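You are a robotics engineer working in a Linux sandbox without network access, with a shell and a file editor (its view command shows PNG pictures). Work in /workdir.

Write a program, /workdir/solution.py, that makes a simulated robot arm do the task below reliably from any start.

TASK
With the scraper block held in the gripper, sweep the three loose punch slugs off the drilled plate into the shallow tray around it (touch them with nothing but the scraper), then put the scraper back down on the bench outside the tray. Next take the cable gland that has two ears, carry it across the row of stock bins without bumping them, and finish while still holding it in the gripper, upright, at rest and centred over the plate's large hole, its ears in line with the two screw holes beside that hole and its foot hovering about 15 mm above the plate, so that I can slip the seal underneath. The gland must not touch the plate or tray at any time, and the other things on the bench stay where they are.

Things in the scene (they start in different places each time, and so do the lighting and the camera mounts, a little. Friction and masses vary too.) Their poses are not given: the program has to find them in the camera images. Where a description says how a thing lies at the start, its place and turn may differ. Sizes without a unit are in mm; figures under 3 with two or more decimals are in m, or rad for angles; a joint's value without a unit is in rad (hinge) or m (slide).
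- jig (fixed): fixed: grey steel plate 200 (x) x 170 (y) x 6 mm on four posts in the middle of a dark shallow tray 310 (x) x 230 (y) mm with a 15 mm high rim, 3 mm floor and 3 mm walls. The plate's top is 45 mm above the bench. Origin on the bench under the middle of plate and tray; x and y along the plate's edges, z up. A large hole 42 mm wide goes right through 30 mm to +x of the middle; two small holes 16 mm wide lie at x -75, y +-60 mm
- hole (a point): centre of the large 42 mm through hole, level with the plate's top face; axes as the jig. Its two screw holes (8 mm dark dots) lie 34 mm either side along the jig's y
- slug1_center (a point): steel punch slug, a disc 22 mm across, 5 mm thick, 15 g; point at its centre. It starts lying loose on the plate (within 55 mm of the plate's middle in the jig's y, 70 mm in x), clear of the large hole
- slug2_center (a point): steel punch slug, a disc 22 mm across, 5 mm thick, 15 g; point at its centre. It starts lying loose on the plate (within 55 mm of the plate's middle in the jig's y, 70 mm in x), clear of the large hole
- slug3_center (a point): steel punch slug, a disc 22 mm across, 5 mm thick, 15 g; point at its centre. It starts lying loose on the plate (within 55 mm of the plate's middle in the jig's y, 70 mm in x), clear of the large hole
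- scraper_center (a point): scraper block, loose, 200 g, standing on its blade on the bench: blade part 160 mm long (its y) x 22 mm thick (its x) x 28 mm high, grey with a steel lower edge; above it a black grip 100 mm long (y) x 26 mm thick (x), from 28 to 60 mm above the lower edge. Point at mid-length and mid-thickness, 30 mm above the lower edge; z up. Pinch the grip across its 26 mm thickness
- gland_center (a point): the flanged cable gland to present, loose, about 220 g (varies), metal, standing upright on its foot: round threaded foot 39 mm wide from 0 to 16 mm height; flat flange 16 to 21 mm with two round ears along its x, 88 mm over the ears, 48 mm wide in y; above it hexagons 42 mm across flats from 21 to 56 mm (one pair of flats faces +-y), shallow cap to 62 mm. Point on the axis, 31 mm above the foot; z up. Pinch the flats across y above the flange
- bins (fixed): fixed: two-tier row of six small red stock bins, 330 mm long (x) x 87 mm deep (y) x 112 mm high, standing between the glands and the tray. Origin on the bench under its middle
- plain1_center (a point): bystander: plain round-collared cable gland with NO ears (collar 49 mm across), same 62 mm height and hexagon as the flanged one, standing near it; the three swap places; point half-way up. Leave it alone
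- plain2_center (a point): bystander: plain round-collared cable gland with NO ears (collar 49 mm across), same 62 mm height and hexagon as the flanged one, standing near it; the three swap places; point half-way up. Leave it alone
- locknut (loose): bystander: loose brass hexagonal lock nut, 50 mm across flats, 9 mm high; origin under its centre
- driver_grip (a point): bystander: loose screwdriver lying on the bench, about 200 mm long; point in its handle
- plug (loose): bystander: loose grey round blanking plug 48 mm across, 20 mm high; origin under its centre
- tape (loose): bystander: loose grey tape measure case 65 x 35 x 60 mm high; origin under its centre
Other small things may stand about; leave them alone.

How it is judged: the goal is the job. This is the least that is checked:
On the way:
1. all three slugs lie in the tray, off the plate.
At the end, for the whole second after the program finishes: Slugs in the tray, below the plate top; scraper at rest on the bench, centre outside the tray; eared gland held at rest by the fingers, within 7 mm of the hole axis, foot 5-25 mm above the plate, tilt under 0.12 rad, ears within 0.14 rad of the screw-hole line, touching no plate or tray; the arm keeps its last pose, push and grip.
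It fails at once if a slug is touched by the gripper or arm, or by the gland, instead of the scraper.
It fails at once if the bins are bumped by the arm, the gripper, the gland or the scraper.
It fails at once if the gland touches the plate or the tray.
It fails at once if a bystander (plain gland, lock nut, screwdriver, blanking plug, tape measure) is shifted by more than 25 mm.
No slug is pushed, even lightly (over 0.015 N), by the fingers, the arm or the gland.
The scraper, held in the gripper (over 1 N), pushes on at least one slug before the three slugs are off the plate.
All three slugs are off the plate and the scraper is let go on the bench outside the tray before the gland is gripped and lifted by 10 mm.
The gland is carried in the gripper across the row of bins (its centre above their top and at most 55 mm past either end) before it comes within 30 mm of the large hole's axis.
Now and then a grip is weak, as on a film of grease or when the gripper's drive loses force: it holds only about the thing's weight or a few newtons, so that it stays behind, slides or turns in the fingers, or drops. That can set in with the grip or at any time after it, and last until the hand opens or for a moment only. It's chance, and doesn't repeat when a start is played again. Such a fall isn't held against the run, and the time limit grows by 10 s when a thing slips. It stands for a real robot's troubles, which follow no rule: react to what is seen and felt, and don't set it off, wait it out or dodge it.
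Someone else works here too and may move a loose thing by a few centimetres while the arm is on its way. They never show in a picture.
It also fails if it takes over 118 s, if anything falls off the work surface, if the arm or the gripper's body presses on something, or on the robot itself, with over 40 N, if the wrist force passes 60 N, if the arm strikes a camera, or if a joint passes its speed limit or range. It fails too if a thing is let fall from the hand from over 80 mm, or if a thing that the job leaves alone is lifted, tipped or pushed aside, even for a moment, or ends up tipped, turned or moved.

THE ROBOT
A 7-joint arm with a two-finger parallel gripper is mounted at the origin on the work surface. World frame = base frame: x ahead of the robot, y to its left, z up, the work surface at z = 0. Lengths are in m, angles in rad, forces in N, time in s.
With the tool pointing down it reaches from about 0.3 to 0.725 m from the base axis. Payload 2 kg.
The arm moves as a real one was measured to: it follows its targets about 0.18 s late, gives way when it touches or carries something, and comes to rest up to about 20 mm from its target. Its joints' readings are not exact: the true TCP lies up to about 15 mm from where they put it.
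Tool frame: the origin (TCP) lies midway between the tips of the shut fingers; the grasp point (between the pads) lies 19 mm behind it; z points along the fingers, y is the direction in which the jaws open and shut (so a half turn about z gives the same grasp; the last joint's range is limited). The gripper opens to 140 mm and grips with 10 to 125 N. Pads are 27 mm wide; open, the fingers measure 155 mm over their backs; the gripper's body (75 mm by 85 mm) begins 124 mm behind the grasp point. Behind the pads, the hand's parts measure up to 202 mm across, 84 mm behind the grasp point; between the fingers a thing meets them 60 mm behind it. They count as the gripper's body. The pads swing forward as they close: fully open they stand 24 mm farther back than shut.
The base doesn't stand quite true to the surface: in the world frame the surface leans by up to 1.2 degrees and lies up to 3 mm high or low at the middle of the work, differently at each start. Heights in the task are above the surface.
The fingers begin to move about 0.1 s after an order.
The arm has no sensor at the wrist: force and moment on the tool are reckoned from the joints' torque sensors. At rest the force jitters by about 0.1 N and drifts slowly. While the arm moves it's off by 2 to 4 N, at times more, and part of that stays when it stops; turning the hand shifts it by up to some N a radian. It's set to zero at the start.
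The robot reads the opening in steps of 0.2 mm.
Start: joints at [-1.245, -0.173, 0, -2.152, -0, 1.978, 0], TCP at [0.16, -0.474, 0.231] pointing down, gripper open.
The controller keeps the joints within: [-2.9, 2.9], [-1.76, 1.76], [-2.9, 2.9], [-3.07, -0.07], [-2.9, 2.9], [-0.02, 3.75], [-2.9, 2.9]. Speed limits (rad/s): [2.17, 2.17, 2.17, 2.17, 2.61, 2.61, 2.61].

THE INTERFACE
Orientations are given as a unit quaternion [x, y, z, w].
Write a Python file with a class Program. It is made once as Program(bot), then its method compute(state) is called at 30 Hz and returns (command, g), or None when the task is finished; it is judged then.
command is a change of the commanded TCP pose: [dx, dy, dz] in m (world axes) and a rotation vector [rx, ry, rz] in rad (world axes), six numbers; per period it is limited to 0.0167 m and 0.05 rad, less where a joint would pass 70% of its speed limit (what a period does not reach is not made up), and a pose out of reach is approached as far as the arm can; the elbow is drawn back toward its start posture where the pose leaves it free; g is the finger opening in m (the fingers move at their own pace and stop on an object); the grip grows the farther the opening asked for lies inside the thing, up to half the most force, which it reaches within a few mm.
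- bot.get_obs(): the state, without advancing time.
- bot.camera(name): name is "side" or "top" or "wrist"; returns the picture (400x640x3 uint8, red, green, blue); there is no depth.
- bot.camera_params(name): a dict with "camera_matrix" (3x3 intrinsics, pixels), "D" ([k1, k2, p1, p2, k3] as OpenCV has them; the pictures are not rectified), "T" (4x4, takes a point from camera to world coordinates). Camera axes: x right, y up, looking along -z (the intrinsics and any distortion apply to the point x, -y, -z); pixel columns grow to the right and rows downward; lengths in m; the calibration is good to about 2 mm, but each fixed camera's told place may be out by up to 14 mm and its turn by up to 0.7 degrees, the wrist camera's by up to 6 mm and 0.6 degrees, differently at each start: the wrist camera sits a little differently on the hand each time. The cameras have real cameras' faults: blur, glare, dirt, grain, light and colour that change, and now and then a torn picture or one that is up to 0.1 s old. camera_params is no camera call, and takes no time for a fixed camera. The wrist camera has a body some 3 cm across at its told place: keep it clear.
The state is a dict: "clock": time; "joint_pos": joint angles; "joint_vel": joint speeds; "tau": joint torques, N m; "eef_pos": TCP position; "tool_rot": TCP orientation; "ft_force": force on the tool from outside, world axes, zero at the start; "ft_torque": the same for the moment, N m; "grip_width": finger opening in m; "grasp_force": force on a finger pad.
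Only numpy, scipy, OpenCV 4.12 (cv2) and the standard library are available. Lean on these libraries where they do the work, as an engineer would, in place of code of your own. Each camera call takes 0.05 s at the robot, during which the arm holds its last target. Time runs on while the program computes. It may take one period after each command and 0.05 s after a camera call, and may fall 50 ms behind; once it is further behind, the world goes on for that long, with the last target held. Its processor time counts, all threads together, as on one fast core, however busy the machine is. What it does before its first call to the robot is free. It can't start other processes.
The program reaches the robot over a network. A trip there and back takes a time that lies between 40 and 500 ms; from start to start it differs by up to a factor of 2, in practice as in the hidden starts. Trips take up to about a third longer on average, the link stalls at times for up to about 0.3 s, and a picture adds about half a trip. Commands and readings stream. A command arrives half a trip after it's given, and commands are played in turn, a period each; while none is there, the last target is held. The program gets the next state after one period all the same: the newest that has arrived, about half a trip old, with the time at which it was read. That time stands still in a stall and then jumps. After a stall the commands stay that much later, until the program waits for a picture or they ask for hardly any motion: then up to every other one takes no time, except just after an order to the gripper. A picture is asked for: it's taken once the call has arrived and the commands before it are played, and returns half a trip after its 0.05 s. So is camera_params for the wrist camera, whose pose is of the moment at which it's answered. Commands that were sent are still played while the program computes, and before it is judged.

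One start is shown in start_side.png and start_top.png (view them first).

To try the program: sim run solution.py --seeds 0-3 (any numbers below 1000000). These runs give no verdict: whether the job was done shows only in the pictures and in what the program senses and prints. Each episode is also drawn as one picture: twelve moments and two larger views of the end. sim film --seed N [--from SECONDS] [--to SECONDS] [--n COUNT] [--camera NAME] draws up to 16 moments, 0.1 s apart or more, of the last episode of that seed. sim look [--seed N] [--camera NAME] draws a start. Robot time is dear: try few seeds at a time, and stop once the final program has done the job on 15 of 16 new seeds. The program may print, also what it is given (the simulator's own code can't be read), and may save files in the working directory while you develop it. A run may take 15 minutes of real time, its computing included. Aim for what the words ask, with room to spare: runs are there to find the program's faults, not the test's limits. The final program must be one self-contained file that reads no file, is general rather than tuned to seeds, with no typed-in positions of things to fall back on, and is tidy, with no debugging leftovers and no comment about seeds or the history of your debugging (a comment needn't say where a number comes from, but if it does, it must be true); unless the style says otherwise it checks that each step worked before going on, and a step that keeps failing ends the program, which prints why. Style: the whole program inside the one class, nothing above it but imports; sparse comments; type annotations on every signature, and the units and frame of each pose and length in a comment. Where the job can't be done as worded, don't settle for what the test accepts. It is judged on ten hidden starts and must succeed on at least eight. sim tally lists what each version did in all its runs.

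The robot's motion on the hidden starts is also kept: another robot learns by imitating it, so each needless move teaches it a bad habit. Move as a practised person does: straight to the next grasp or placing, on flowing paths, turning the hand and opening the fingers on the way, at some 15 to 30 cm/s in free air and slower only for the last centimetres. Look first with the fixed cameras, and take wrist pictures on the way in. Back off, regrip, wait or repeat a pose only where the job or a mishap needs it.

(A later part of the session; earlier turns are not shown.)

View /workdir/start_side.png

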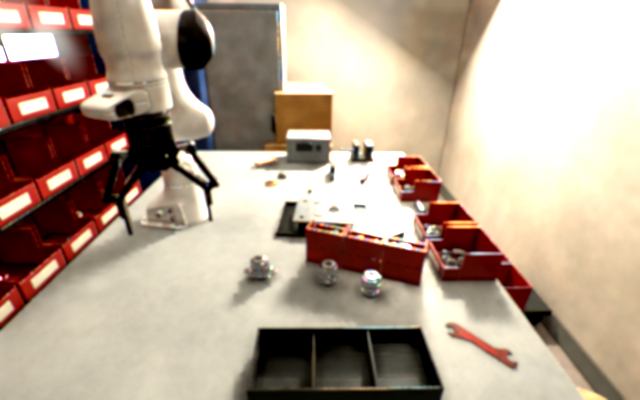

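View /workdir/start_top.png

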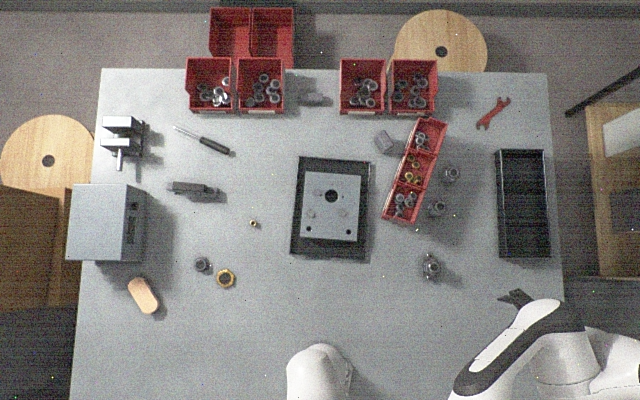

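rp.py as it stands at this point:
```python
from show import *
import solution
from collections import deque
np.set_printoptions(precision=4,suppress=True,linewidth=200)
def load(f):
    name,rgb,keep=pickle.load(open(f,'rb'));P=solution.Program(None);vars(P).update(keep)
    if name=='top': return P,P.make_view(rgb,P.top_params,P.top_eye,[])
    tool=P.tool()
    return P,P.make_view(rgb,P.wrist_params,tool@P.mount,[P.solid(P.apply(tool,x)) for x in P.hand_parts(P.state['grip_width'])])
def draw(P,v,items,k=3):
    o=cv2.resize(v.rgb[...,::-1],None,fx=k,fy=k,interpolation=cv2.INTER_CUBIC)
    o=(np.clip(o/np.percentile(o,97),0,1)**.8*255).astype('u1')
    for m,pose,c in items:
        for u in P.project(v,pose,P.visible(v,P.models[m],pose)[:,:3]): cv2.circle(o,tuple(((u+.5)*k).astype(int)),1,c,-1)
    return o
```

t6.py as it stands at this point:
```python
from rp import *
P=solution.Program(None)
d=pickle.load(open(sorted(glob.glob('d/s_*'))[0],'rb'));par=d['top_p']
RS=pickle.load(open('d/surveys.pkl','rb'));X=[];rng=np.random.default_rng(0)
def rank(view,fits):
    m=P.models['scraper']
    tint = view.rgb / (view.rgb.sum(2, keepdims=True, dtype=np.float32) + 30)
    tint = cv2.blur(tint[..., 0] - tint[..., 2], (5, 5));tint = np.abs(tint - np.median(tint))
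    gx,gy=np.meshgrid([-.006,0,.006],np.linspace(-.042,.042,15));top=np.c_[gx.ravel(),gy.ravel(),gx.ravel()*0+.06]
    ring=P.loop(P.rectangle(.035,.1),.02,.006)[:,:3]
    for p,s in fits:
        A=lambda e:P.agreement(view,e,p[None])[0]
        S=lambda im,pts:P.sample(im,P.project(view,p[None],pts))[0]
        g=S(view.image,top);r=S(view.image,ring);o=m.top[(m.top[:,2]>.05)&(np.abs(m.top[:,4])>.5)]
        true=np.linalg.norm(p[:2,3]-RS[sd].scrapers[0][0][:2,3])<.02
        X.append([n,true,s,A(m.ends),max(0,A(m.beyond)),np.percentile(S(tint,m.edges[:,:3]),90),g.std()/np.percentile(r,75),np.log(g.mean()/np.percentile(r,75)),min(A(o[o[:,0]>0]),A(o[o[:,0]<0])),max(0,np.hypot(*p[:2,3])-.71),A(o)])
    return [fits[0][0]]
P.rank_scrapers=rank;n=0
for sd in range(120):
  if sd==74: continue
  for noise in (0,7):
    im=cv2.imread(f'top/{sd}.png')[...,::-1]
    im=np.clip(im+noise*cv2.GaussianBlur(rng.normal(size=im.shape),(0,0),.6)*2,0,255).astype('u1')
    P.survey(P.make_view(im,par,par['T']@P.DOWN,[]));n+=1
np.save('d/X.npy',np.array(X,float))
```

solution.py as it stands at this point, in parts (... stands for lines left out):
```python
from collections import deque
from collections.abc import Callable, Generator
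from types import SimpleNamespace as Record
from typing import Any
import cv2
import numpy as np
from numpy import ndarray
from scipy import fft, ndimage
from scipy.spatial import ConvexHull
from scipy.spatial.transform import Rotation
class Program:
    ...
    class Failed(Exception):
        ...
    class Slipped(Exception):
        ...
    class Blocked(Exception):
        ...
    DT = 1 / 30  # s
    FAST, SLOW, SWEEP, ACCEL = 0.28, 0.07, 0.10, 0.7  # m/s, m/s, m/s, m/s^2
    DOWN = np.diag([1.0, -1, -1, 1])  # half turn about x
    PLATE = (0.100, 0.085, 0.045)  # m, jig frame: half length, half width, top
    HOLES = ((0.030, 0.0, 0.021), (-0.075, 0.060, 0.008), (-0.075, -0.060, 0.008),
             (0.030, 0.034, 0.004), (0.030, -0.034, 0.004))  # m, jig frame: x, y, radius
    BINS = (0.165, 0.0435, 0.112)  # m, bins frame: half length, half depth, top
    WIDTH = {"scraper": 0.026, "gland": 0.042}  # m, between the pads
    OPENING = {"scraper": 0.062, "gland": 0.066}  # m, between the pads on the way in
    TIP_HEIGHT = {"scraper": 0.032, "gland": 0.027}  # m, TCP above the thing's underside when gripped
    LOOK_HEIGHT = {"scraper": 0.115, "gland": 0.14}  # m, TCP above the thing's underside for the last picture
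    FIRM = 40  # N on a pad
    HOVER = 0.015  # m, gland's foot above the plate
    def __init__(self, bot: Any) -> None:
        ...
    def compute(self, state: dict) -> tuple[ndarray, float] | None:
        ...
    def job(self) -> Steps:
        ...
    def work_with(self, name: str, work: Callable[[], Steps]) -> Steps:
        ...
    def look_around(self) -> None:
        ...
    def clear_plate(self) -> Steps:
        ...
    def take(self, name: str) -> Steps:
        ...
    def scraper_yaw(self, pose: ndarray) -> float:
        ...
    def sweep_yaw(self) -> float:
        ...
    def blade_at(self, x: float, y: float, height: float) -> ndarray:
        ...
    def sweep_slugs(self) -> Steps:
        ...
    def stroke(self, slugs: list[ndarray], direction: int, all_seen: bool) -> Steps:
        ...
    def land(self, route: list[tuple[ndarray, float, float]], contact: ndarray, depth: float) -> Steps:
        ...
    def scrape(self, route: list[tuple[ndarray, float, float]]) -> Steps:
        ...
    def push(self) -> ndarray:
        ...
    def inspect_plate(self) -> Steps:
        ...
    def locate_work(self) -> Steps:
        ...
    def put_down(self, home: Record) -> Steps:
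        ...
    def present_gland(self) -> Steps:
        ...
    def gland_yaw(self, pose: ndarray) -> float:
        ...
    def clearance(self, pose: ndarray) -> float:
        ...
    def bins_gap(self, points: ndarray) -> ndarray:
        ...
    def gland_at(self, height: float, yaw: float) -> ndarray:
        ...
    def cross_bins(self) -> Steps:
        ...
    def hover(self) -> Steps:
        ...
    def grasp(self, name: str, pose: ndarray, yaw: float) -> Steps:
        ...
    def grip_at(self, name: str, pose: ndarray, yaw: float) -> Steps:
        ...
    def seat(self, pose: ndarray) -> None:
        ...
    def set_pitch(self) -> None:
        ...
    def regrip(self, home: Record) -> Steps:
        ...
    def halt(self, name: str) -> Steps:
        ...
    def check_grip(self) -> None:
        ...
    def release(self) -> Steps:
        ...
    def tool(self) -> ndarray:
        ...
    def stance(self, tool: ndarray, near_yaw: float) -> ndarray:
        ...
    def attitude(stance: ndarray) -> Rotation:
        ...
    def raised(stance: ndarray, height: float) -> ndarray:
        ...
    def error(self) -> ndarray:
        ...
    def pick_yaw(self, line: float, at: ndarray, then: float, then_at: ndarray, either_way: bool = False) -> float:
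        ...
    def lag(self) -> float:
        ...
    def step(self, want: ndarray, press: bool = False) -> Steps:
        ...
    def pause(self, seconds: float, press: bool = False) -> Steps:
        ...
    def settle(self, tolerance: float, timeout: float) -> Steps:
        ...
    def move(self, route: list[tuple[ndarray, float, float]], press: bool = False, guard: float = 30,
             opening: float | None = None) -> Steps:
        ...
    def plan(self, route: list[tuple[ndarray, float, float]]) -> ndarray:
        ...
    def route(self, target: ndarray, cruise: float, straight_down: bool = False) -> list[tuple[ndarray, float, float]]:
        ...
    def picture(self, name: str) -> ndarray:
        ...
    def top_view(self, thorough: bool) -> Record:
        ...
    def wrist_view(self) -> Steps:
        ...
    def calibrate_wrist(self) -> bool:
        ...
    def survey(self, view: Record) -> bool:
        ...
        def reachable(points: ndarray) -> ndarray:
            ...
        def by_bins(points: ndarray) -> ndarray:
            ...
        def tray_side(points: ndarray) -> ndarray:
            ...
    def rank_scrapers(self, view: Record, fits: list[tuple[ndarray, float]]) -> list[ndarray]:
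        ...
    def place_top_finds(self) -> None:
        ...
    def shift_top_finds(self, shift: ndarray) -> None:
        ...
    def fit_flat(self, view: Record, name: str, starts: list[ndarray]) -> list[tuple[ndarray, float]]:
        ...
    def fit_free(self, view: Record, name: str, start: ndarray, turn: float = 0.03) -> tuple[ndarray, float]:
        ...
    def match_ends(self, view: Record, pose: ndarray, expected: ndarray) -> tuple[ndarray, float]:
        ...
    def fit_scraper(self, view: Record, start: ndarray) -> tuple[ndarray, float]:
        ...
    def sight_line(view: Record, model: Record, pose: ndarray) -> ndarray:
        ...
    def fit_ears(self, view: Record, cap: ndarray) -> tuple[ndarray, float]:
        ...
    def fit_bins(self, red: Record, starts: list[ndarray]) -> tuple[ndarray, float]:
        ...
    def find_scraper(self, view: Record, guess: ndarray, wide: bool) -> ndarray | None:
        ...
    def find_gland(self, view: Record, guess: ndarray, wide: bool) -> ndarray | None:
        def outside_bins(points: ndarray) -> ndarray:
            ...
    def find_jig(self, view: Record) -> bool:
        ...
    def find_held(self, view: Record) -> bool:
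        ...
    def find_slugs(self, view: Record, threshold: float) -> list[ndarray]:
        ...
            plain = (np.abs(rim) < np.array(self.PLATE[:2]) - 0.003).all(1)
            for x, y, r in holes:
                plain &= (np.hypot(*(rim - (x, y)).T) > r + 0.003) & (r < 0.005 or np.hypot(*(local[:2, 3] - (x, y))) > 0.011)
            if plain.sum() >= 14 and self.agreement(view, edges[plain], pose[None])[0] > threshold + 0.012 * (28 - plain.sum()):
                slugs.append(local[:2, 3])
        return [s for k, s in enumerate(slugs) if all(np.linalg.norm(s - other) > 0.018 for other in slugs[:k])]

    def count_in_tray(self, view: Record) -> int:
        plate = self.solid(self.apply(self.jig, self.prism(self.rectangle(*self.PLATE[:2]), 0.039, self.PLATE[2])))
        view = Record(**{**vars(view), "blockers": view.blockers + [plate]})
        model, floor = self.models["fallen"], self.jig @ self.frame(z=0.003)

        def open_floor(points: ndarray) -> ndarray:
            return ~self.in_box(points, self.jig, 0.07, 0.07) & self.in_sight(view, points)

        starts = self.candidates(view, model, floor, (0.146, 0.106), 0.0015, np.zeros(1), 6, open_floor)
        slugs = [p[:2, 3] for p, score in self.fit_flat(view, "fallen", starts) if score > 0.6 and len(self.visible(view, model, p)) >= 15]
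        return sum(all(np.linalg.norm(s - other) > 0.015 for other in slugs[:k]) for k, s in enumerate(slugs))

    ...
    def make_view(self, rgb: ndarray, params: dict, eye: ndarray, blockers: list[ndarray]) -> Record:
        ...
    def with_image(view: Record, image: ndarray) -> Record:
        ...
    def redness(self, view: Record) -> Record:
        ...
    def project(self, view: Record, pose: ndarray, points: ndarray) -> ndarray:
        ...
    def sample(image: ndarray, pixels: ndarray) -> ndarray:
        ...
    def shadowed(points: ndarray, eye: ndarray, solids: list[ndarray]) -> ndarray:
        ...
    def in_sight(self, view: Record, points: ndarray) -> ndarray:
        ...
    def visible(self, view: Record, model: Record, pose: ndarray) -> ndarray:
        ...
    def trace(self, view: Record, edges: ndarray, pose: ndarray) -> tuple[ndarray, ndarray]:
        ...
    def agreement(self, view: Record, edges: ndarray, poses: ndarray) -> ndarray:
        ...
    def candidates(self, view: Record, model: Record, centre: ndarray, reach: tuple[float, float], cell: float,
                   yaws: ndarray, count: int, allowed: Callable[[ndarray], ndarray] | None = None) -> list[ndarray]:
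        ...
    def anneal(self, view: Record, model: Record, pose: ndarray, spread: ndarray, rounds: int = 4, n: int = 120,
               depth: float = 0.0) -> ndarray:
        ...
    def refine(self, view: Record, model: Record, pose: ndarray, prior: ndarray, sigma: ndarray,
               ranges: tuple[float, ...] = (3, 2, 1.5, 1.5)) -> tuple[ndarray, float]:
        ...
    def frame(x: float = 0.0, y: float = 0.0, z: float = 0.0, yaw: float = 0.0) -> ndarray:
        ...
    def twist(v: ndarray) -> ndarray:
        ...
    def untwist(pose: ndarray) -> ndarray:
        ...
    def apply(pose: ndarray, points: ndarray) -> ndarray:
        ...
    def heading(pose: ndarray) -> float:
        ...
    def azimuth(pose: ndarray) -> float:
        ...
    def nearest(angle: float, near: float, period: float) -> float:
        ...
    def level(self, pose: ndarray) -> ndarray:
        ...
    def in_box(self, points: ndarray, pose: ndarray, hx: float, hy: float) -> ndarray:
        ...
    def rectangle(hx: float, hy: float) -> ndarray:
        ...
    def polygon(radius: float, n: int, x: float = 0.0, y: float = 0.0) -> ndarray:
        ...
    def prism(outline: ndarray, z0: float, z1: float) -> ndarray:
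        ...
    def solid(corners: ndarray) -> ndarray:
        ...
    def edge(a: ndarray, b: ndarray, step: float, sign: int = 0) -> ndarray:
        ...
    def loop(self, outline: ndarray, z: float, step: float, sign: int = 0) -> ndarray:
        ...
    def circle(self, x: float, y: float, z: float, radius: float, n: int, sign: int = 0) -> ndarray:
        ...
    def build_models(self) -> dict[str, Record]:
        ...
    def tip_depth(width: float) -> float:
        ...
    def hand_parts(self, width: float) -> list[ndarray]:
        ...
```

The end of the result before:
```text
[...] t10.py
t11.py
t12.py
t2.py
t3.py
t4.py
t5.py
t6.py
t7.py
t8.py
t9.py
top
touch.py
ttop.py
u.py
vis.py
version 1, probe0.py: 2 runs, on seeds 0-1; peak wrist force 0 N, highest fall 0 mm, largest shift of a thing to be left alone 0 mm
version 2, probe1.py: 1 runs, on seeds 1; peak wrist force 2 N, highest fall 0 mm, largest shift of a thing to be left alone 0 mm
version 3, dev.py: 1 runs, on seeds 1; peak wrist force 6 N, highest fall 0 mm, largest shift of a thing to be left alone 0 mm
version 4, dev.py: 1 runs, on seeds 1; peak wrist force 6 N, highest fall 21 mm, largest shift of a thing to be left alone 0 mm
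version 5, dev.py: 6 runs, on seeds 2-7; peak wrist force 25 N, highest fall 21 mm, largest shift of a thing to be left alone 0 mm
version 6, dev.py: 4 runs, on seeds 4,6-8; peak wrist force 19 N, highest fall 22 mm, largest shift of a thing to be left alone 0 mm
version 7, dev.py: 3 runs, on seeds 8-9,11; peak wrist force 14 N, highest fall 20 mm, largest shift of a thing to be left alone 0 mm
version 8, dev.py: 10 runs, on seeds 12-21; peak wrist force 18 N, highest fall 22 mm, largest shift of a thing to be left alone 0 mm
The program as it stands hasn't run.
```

```bash
cd /workdir && grep -n "def count_in_tray" -A22 solution.py; cat show.py; cat > t13.py <<'E'
from rp import *
P=solution.Program(None)
d=pickle.load(open(sorted(glob.glob('d/s_*'))[0],'rb'));par=d['top_p']
o=[]
for sd in (48,29,78,73,115,21):
    v=P.make_view(cv2.imread(f'top/{sd}.png')[...,::-1].copy(),par,par['T']@P.DOWN,[]);P.survey(v)
    im=v.rgb[...,::-1].copy()
    for k,g in enumerate(P.bystanders):
        u=P.project(v,g,np.array([[0,0,.03]]))[0].astype(int);cv2.putText(im,str(k),tuple(u+12),0,.4,(0,255,0))
    print(sd,[(np.linalg.inv(P.bins)@g)[:2,3].round(3) for g in P.bystanders],[round(np.hypot(*g[:2,3]),3) for g in P.bystanders])
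    o.append(cv2.resize(im,None,fx=1.4,fy=1.4,interpolation=cv2.INTER_CUBIC))
cv2.imwrite('m.png',np.vstack([np.hstack(o[k:k+2]) for k in (0,2,4)]))
E
OMP_NUM_THREADS=1 python3 t13.py
```

View /workdir/m.png

```text
811:    def count_in_tray(self, view: Record) -> int:
812-        plate = self.solid(self.apply(self.jig, self.prism(self.rectangle(*self.PLATE[:2]), 0.039, self.PLATE[2])))
813-        view = Record(**{**vars(view), "blockers": view.blockers + [plate]})
814-        model, floor = self.models["fallen"], self.jig @ self.frame(z=0.003)
815-
816-        def open_floor(points: ndarray) -> ndarray:
817-            return ~self.in_box(points, self.jig, 0.07, 0.07) & self.in_sight(view, points)
818-
819-        starts = self.candidates(view, model, floor, (0.146, 0.106), 0.0015, np.zeros(1), 6, open_floor)
820-        slugs = [p[:2, 3] for p, score in self.fit_flat(view, "fallen", starts) if score > 0.6 and len(self.visible(view, model, p)) >= 15]
821-        return sum(all(np.linalg.norm(s - other) > 0.015 for other in slugs[:k]) for k, s in enumerate(slugs))
822-
823-    # Edge matching
824-
825-    def make_view(self, rgb: ndarray, params: dict, eye: ndarray, blockers: list[ndarray]) -> Record:
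826-        K = params["camera_matrix"]
827-        rgb = cv2.undistort(rgb, K, params["D"])
828-        view = Record(rgb=rgb, K=K, eye=eye, to_eye=np.linalg.inv(eye), blockers=blockers)
829-        return self.with_image(view, rgb.astype(np.float32).mean(axis=2))
830-
831-    @staticmethod
832-    def with_image(view: Record, image: ndarray) -> Record:
833-        smooth = cv2.GaussianBlur(image, (0, 0), 0.7)
import sys,re
from u import *
def rundir(seed):
    return re.findall(r'seed %s: .*?DIR (\S+)'%seed,open('all.txt').read(),re.S)[-1]
def log(d):
    L=[];f=open(d+'/log.pkl','rb')
    while True:
        try:L+=pickle.load(f)
        except EOFError:return L
if __name__=='__main__':
    d=rundir(sys.argv[1]);L=log(d)
    if len(sys.argv)>2:L=[l for l in L if float(sys.argv[2])<l[0]['clock']<float(sys.argv[3])]
    t=[l[0]['clock'] for l in L]
    plot(t,[('pos',[l[0]['eef_pos'] for l in L]),('z',[(l[0]['eef_pos'][2],l[1][2],l[2][2]) for l in L]),('bias',[(l[1]-l[2])[:3] for l in L]),('rbias',[(l[1]-l[2])[3:] for l in L]),('F',[l[0]['ft_force'] for l in L]),('g',[(l[0]['grip_width'],l[3],l[0]['grasp_force']/1000) for l in L])],'m2.png')
    I=[pickle.load(open(f,'rb'))[1][...,::-1] for f in sorted(glob.glob(d+'/p*'))][:15]
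    while len(I)%3:I.append(I[0]*0)
    cv2.imwrite('m.png',np.vstack([np.hstack(I[k:k+3]) for k in range(0,len(I),3)]))
48 [array([0.124, 0.122]), array([-0.043,  0.127])] [np.float64(0.577), np.float64(0.722)]
29 [array([-0.146,  0.118]), array([0.042, 0.14 ]), array([ 0.133, -0.393])] [np.float64(0.728), np.float64(0.57), np.float64(0.459)]
78 [array([0.055, 0.196]), array([-0.038,  0.193]), array([0.241, 0.16 ])] [np.float64(0.654), np.float64(0.731), np.float64(0.488)]
73 [array([-0.026, -0.36 ]), array([-0.131, -0.311]), array([-0.037, -0.244])] [np.float64(0.776), np.float64(0.673), np.float64(0.682)]
115 [array([0.089, 0.263]), array([0.012, 0.284]), array([-0.029,  0.215])] [np.float64(0.641), np.float64(0.716), np.float64(0.716)]
21 [array([-0.089, -0.12 ]), array([0.105, 0.097]), array([-0.02 ,  0.104])] [np.float64(0.7), np.float64(0.521), np.float64(0.643)]
```

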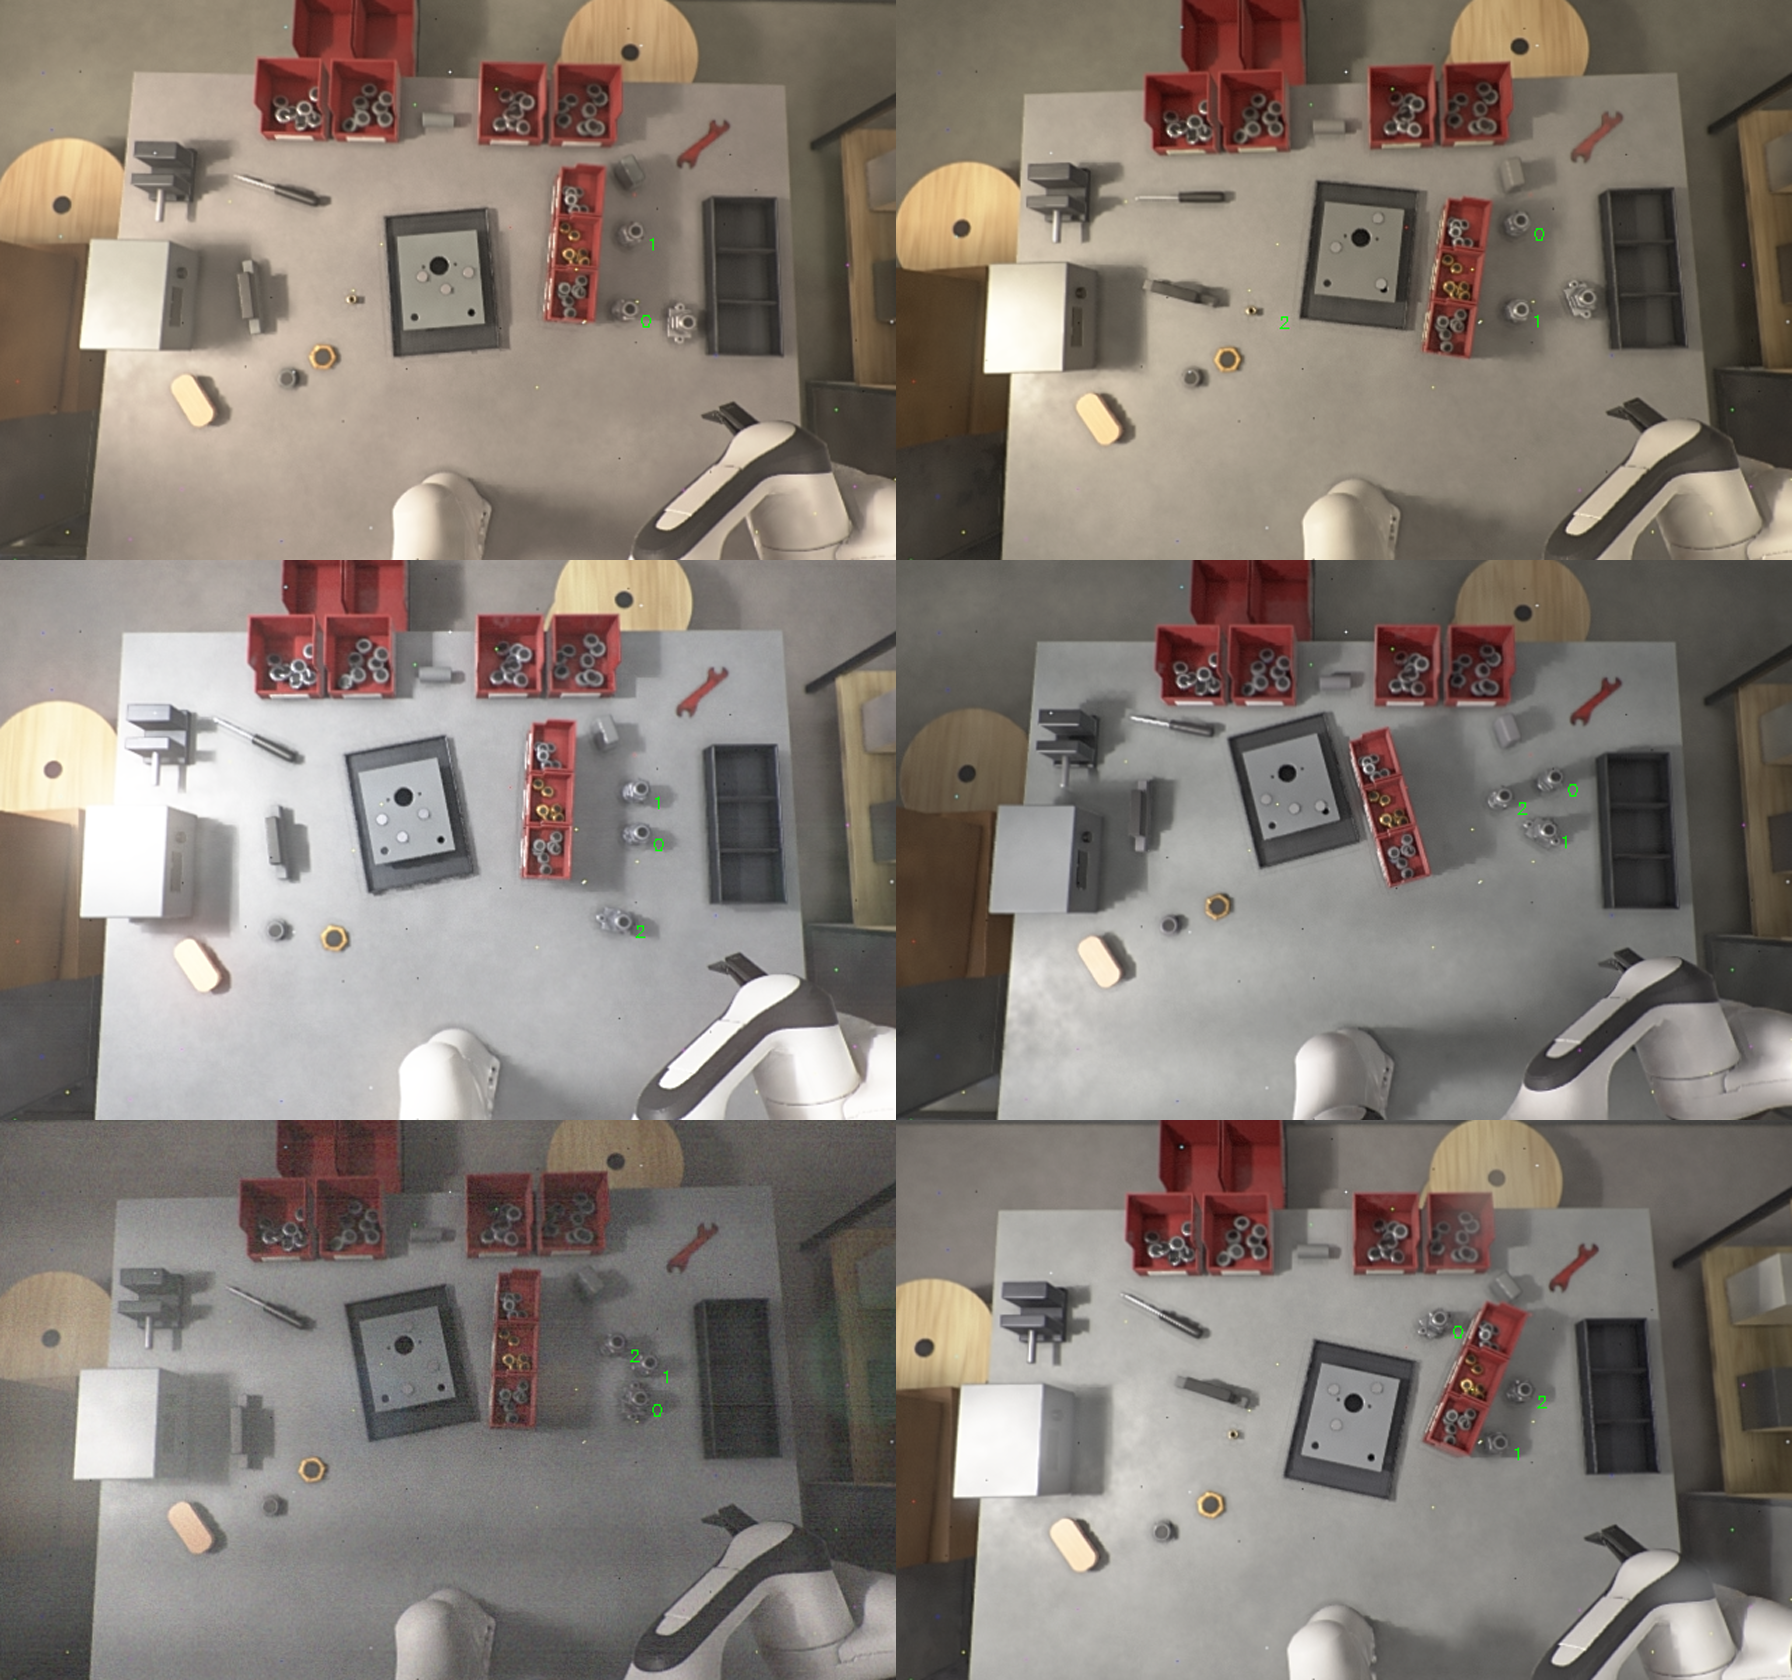

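```bash
cd /workdir && cat > t14.py <<'E'
from rp import *
P=solution.Program(None)
d=pickle.load(open(sorted(glob.glob('d/s_*'))[0],'rb'));par=d['top_p']
ff=P.fit_flat
def f(v,n,s):
    r=ff(v,n,s)
    if n=='cap':print([(P.project(v,p,np.array([[0,0,.06]]))[0].round().tolist(),round(sc,2)) for p,sc in r])
    return r
P.fit_flat=f;o=[]
for sd,(x,y) in ((48,(490,230)),(29,(492,214)),(78,(445,258)),(73,(466,193))):
    v=P.make_view(cv2.imread(f'top/{sd}.png')[...,::-1].copy(),par,par['T']@P.DOWN,[]);P.survey(v)
    print(sd,P.bins[:3,3],P.heading(P.bins))
    o.append(cv2.resize(v.rgb[y-25:y+25,x-25:x+25,::-1],None,fx=8,fy=8,interpolation=cv2.INTER_CUBIC))
cv2.imwrite('m.png',np.hstack(o))
E
OMP_NUM_THREADS=1 python3 t14.py
```

View /workdir/m.png

```text
[([449.0, 220.0], 0.59), ([454.0, 165.0], 0.58), ([478.0, 242.0], 0.12), ([384.0, 220.0], 0.01), ([441.0, 225.0], 0.01), ([485.0, 235.0], 0.0)]
48 [ 0.5631 -0.2819  0.    ] 3.029183199629062
[([446.0, 221.0], 0.69), ([446.0, 157.0], 0.67), ([260.0, 222.0], 0.31), ([377.0, 219.0], 0.08), ([416.0, 226.0], 0.05), ([386.0, 161.0], 0.01)]
29 [ 0.4915 -0.2488  0.    ] 2.9651840655335335
[([445.0, 258.0], 0.5), ([458.0, 194.0], 0.43), ([457.0, 163.0], 0.37), ([369.0, 183.0], 0.01), ([411.0, 188.0], -0.02), ([434.0, 260.0], -0.16)]
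78 [ 0.5718 -0.2271  0.    ] 3.069918920352013
[([466.0, 192.0], 0.5), ([434.0, 168.0], 0.4), ([471.0, 155.0], 0.29), ([324.0, 152.0], 0.14), ([322.0, 141.0], 0.1), ([463.0, 159.0], 0.09)]
73 [ 0.5592 -0.1087 -0.    ] 0.24692444863790344
```

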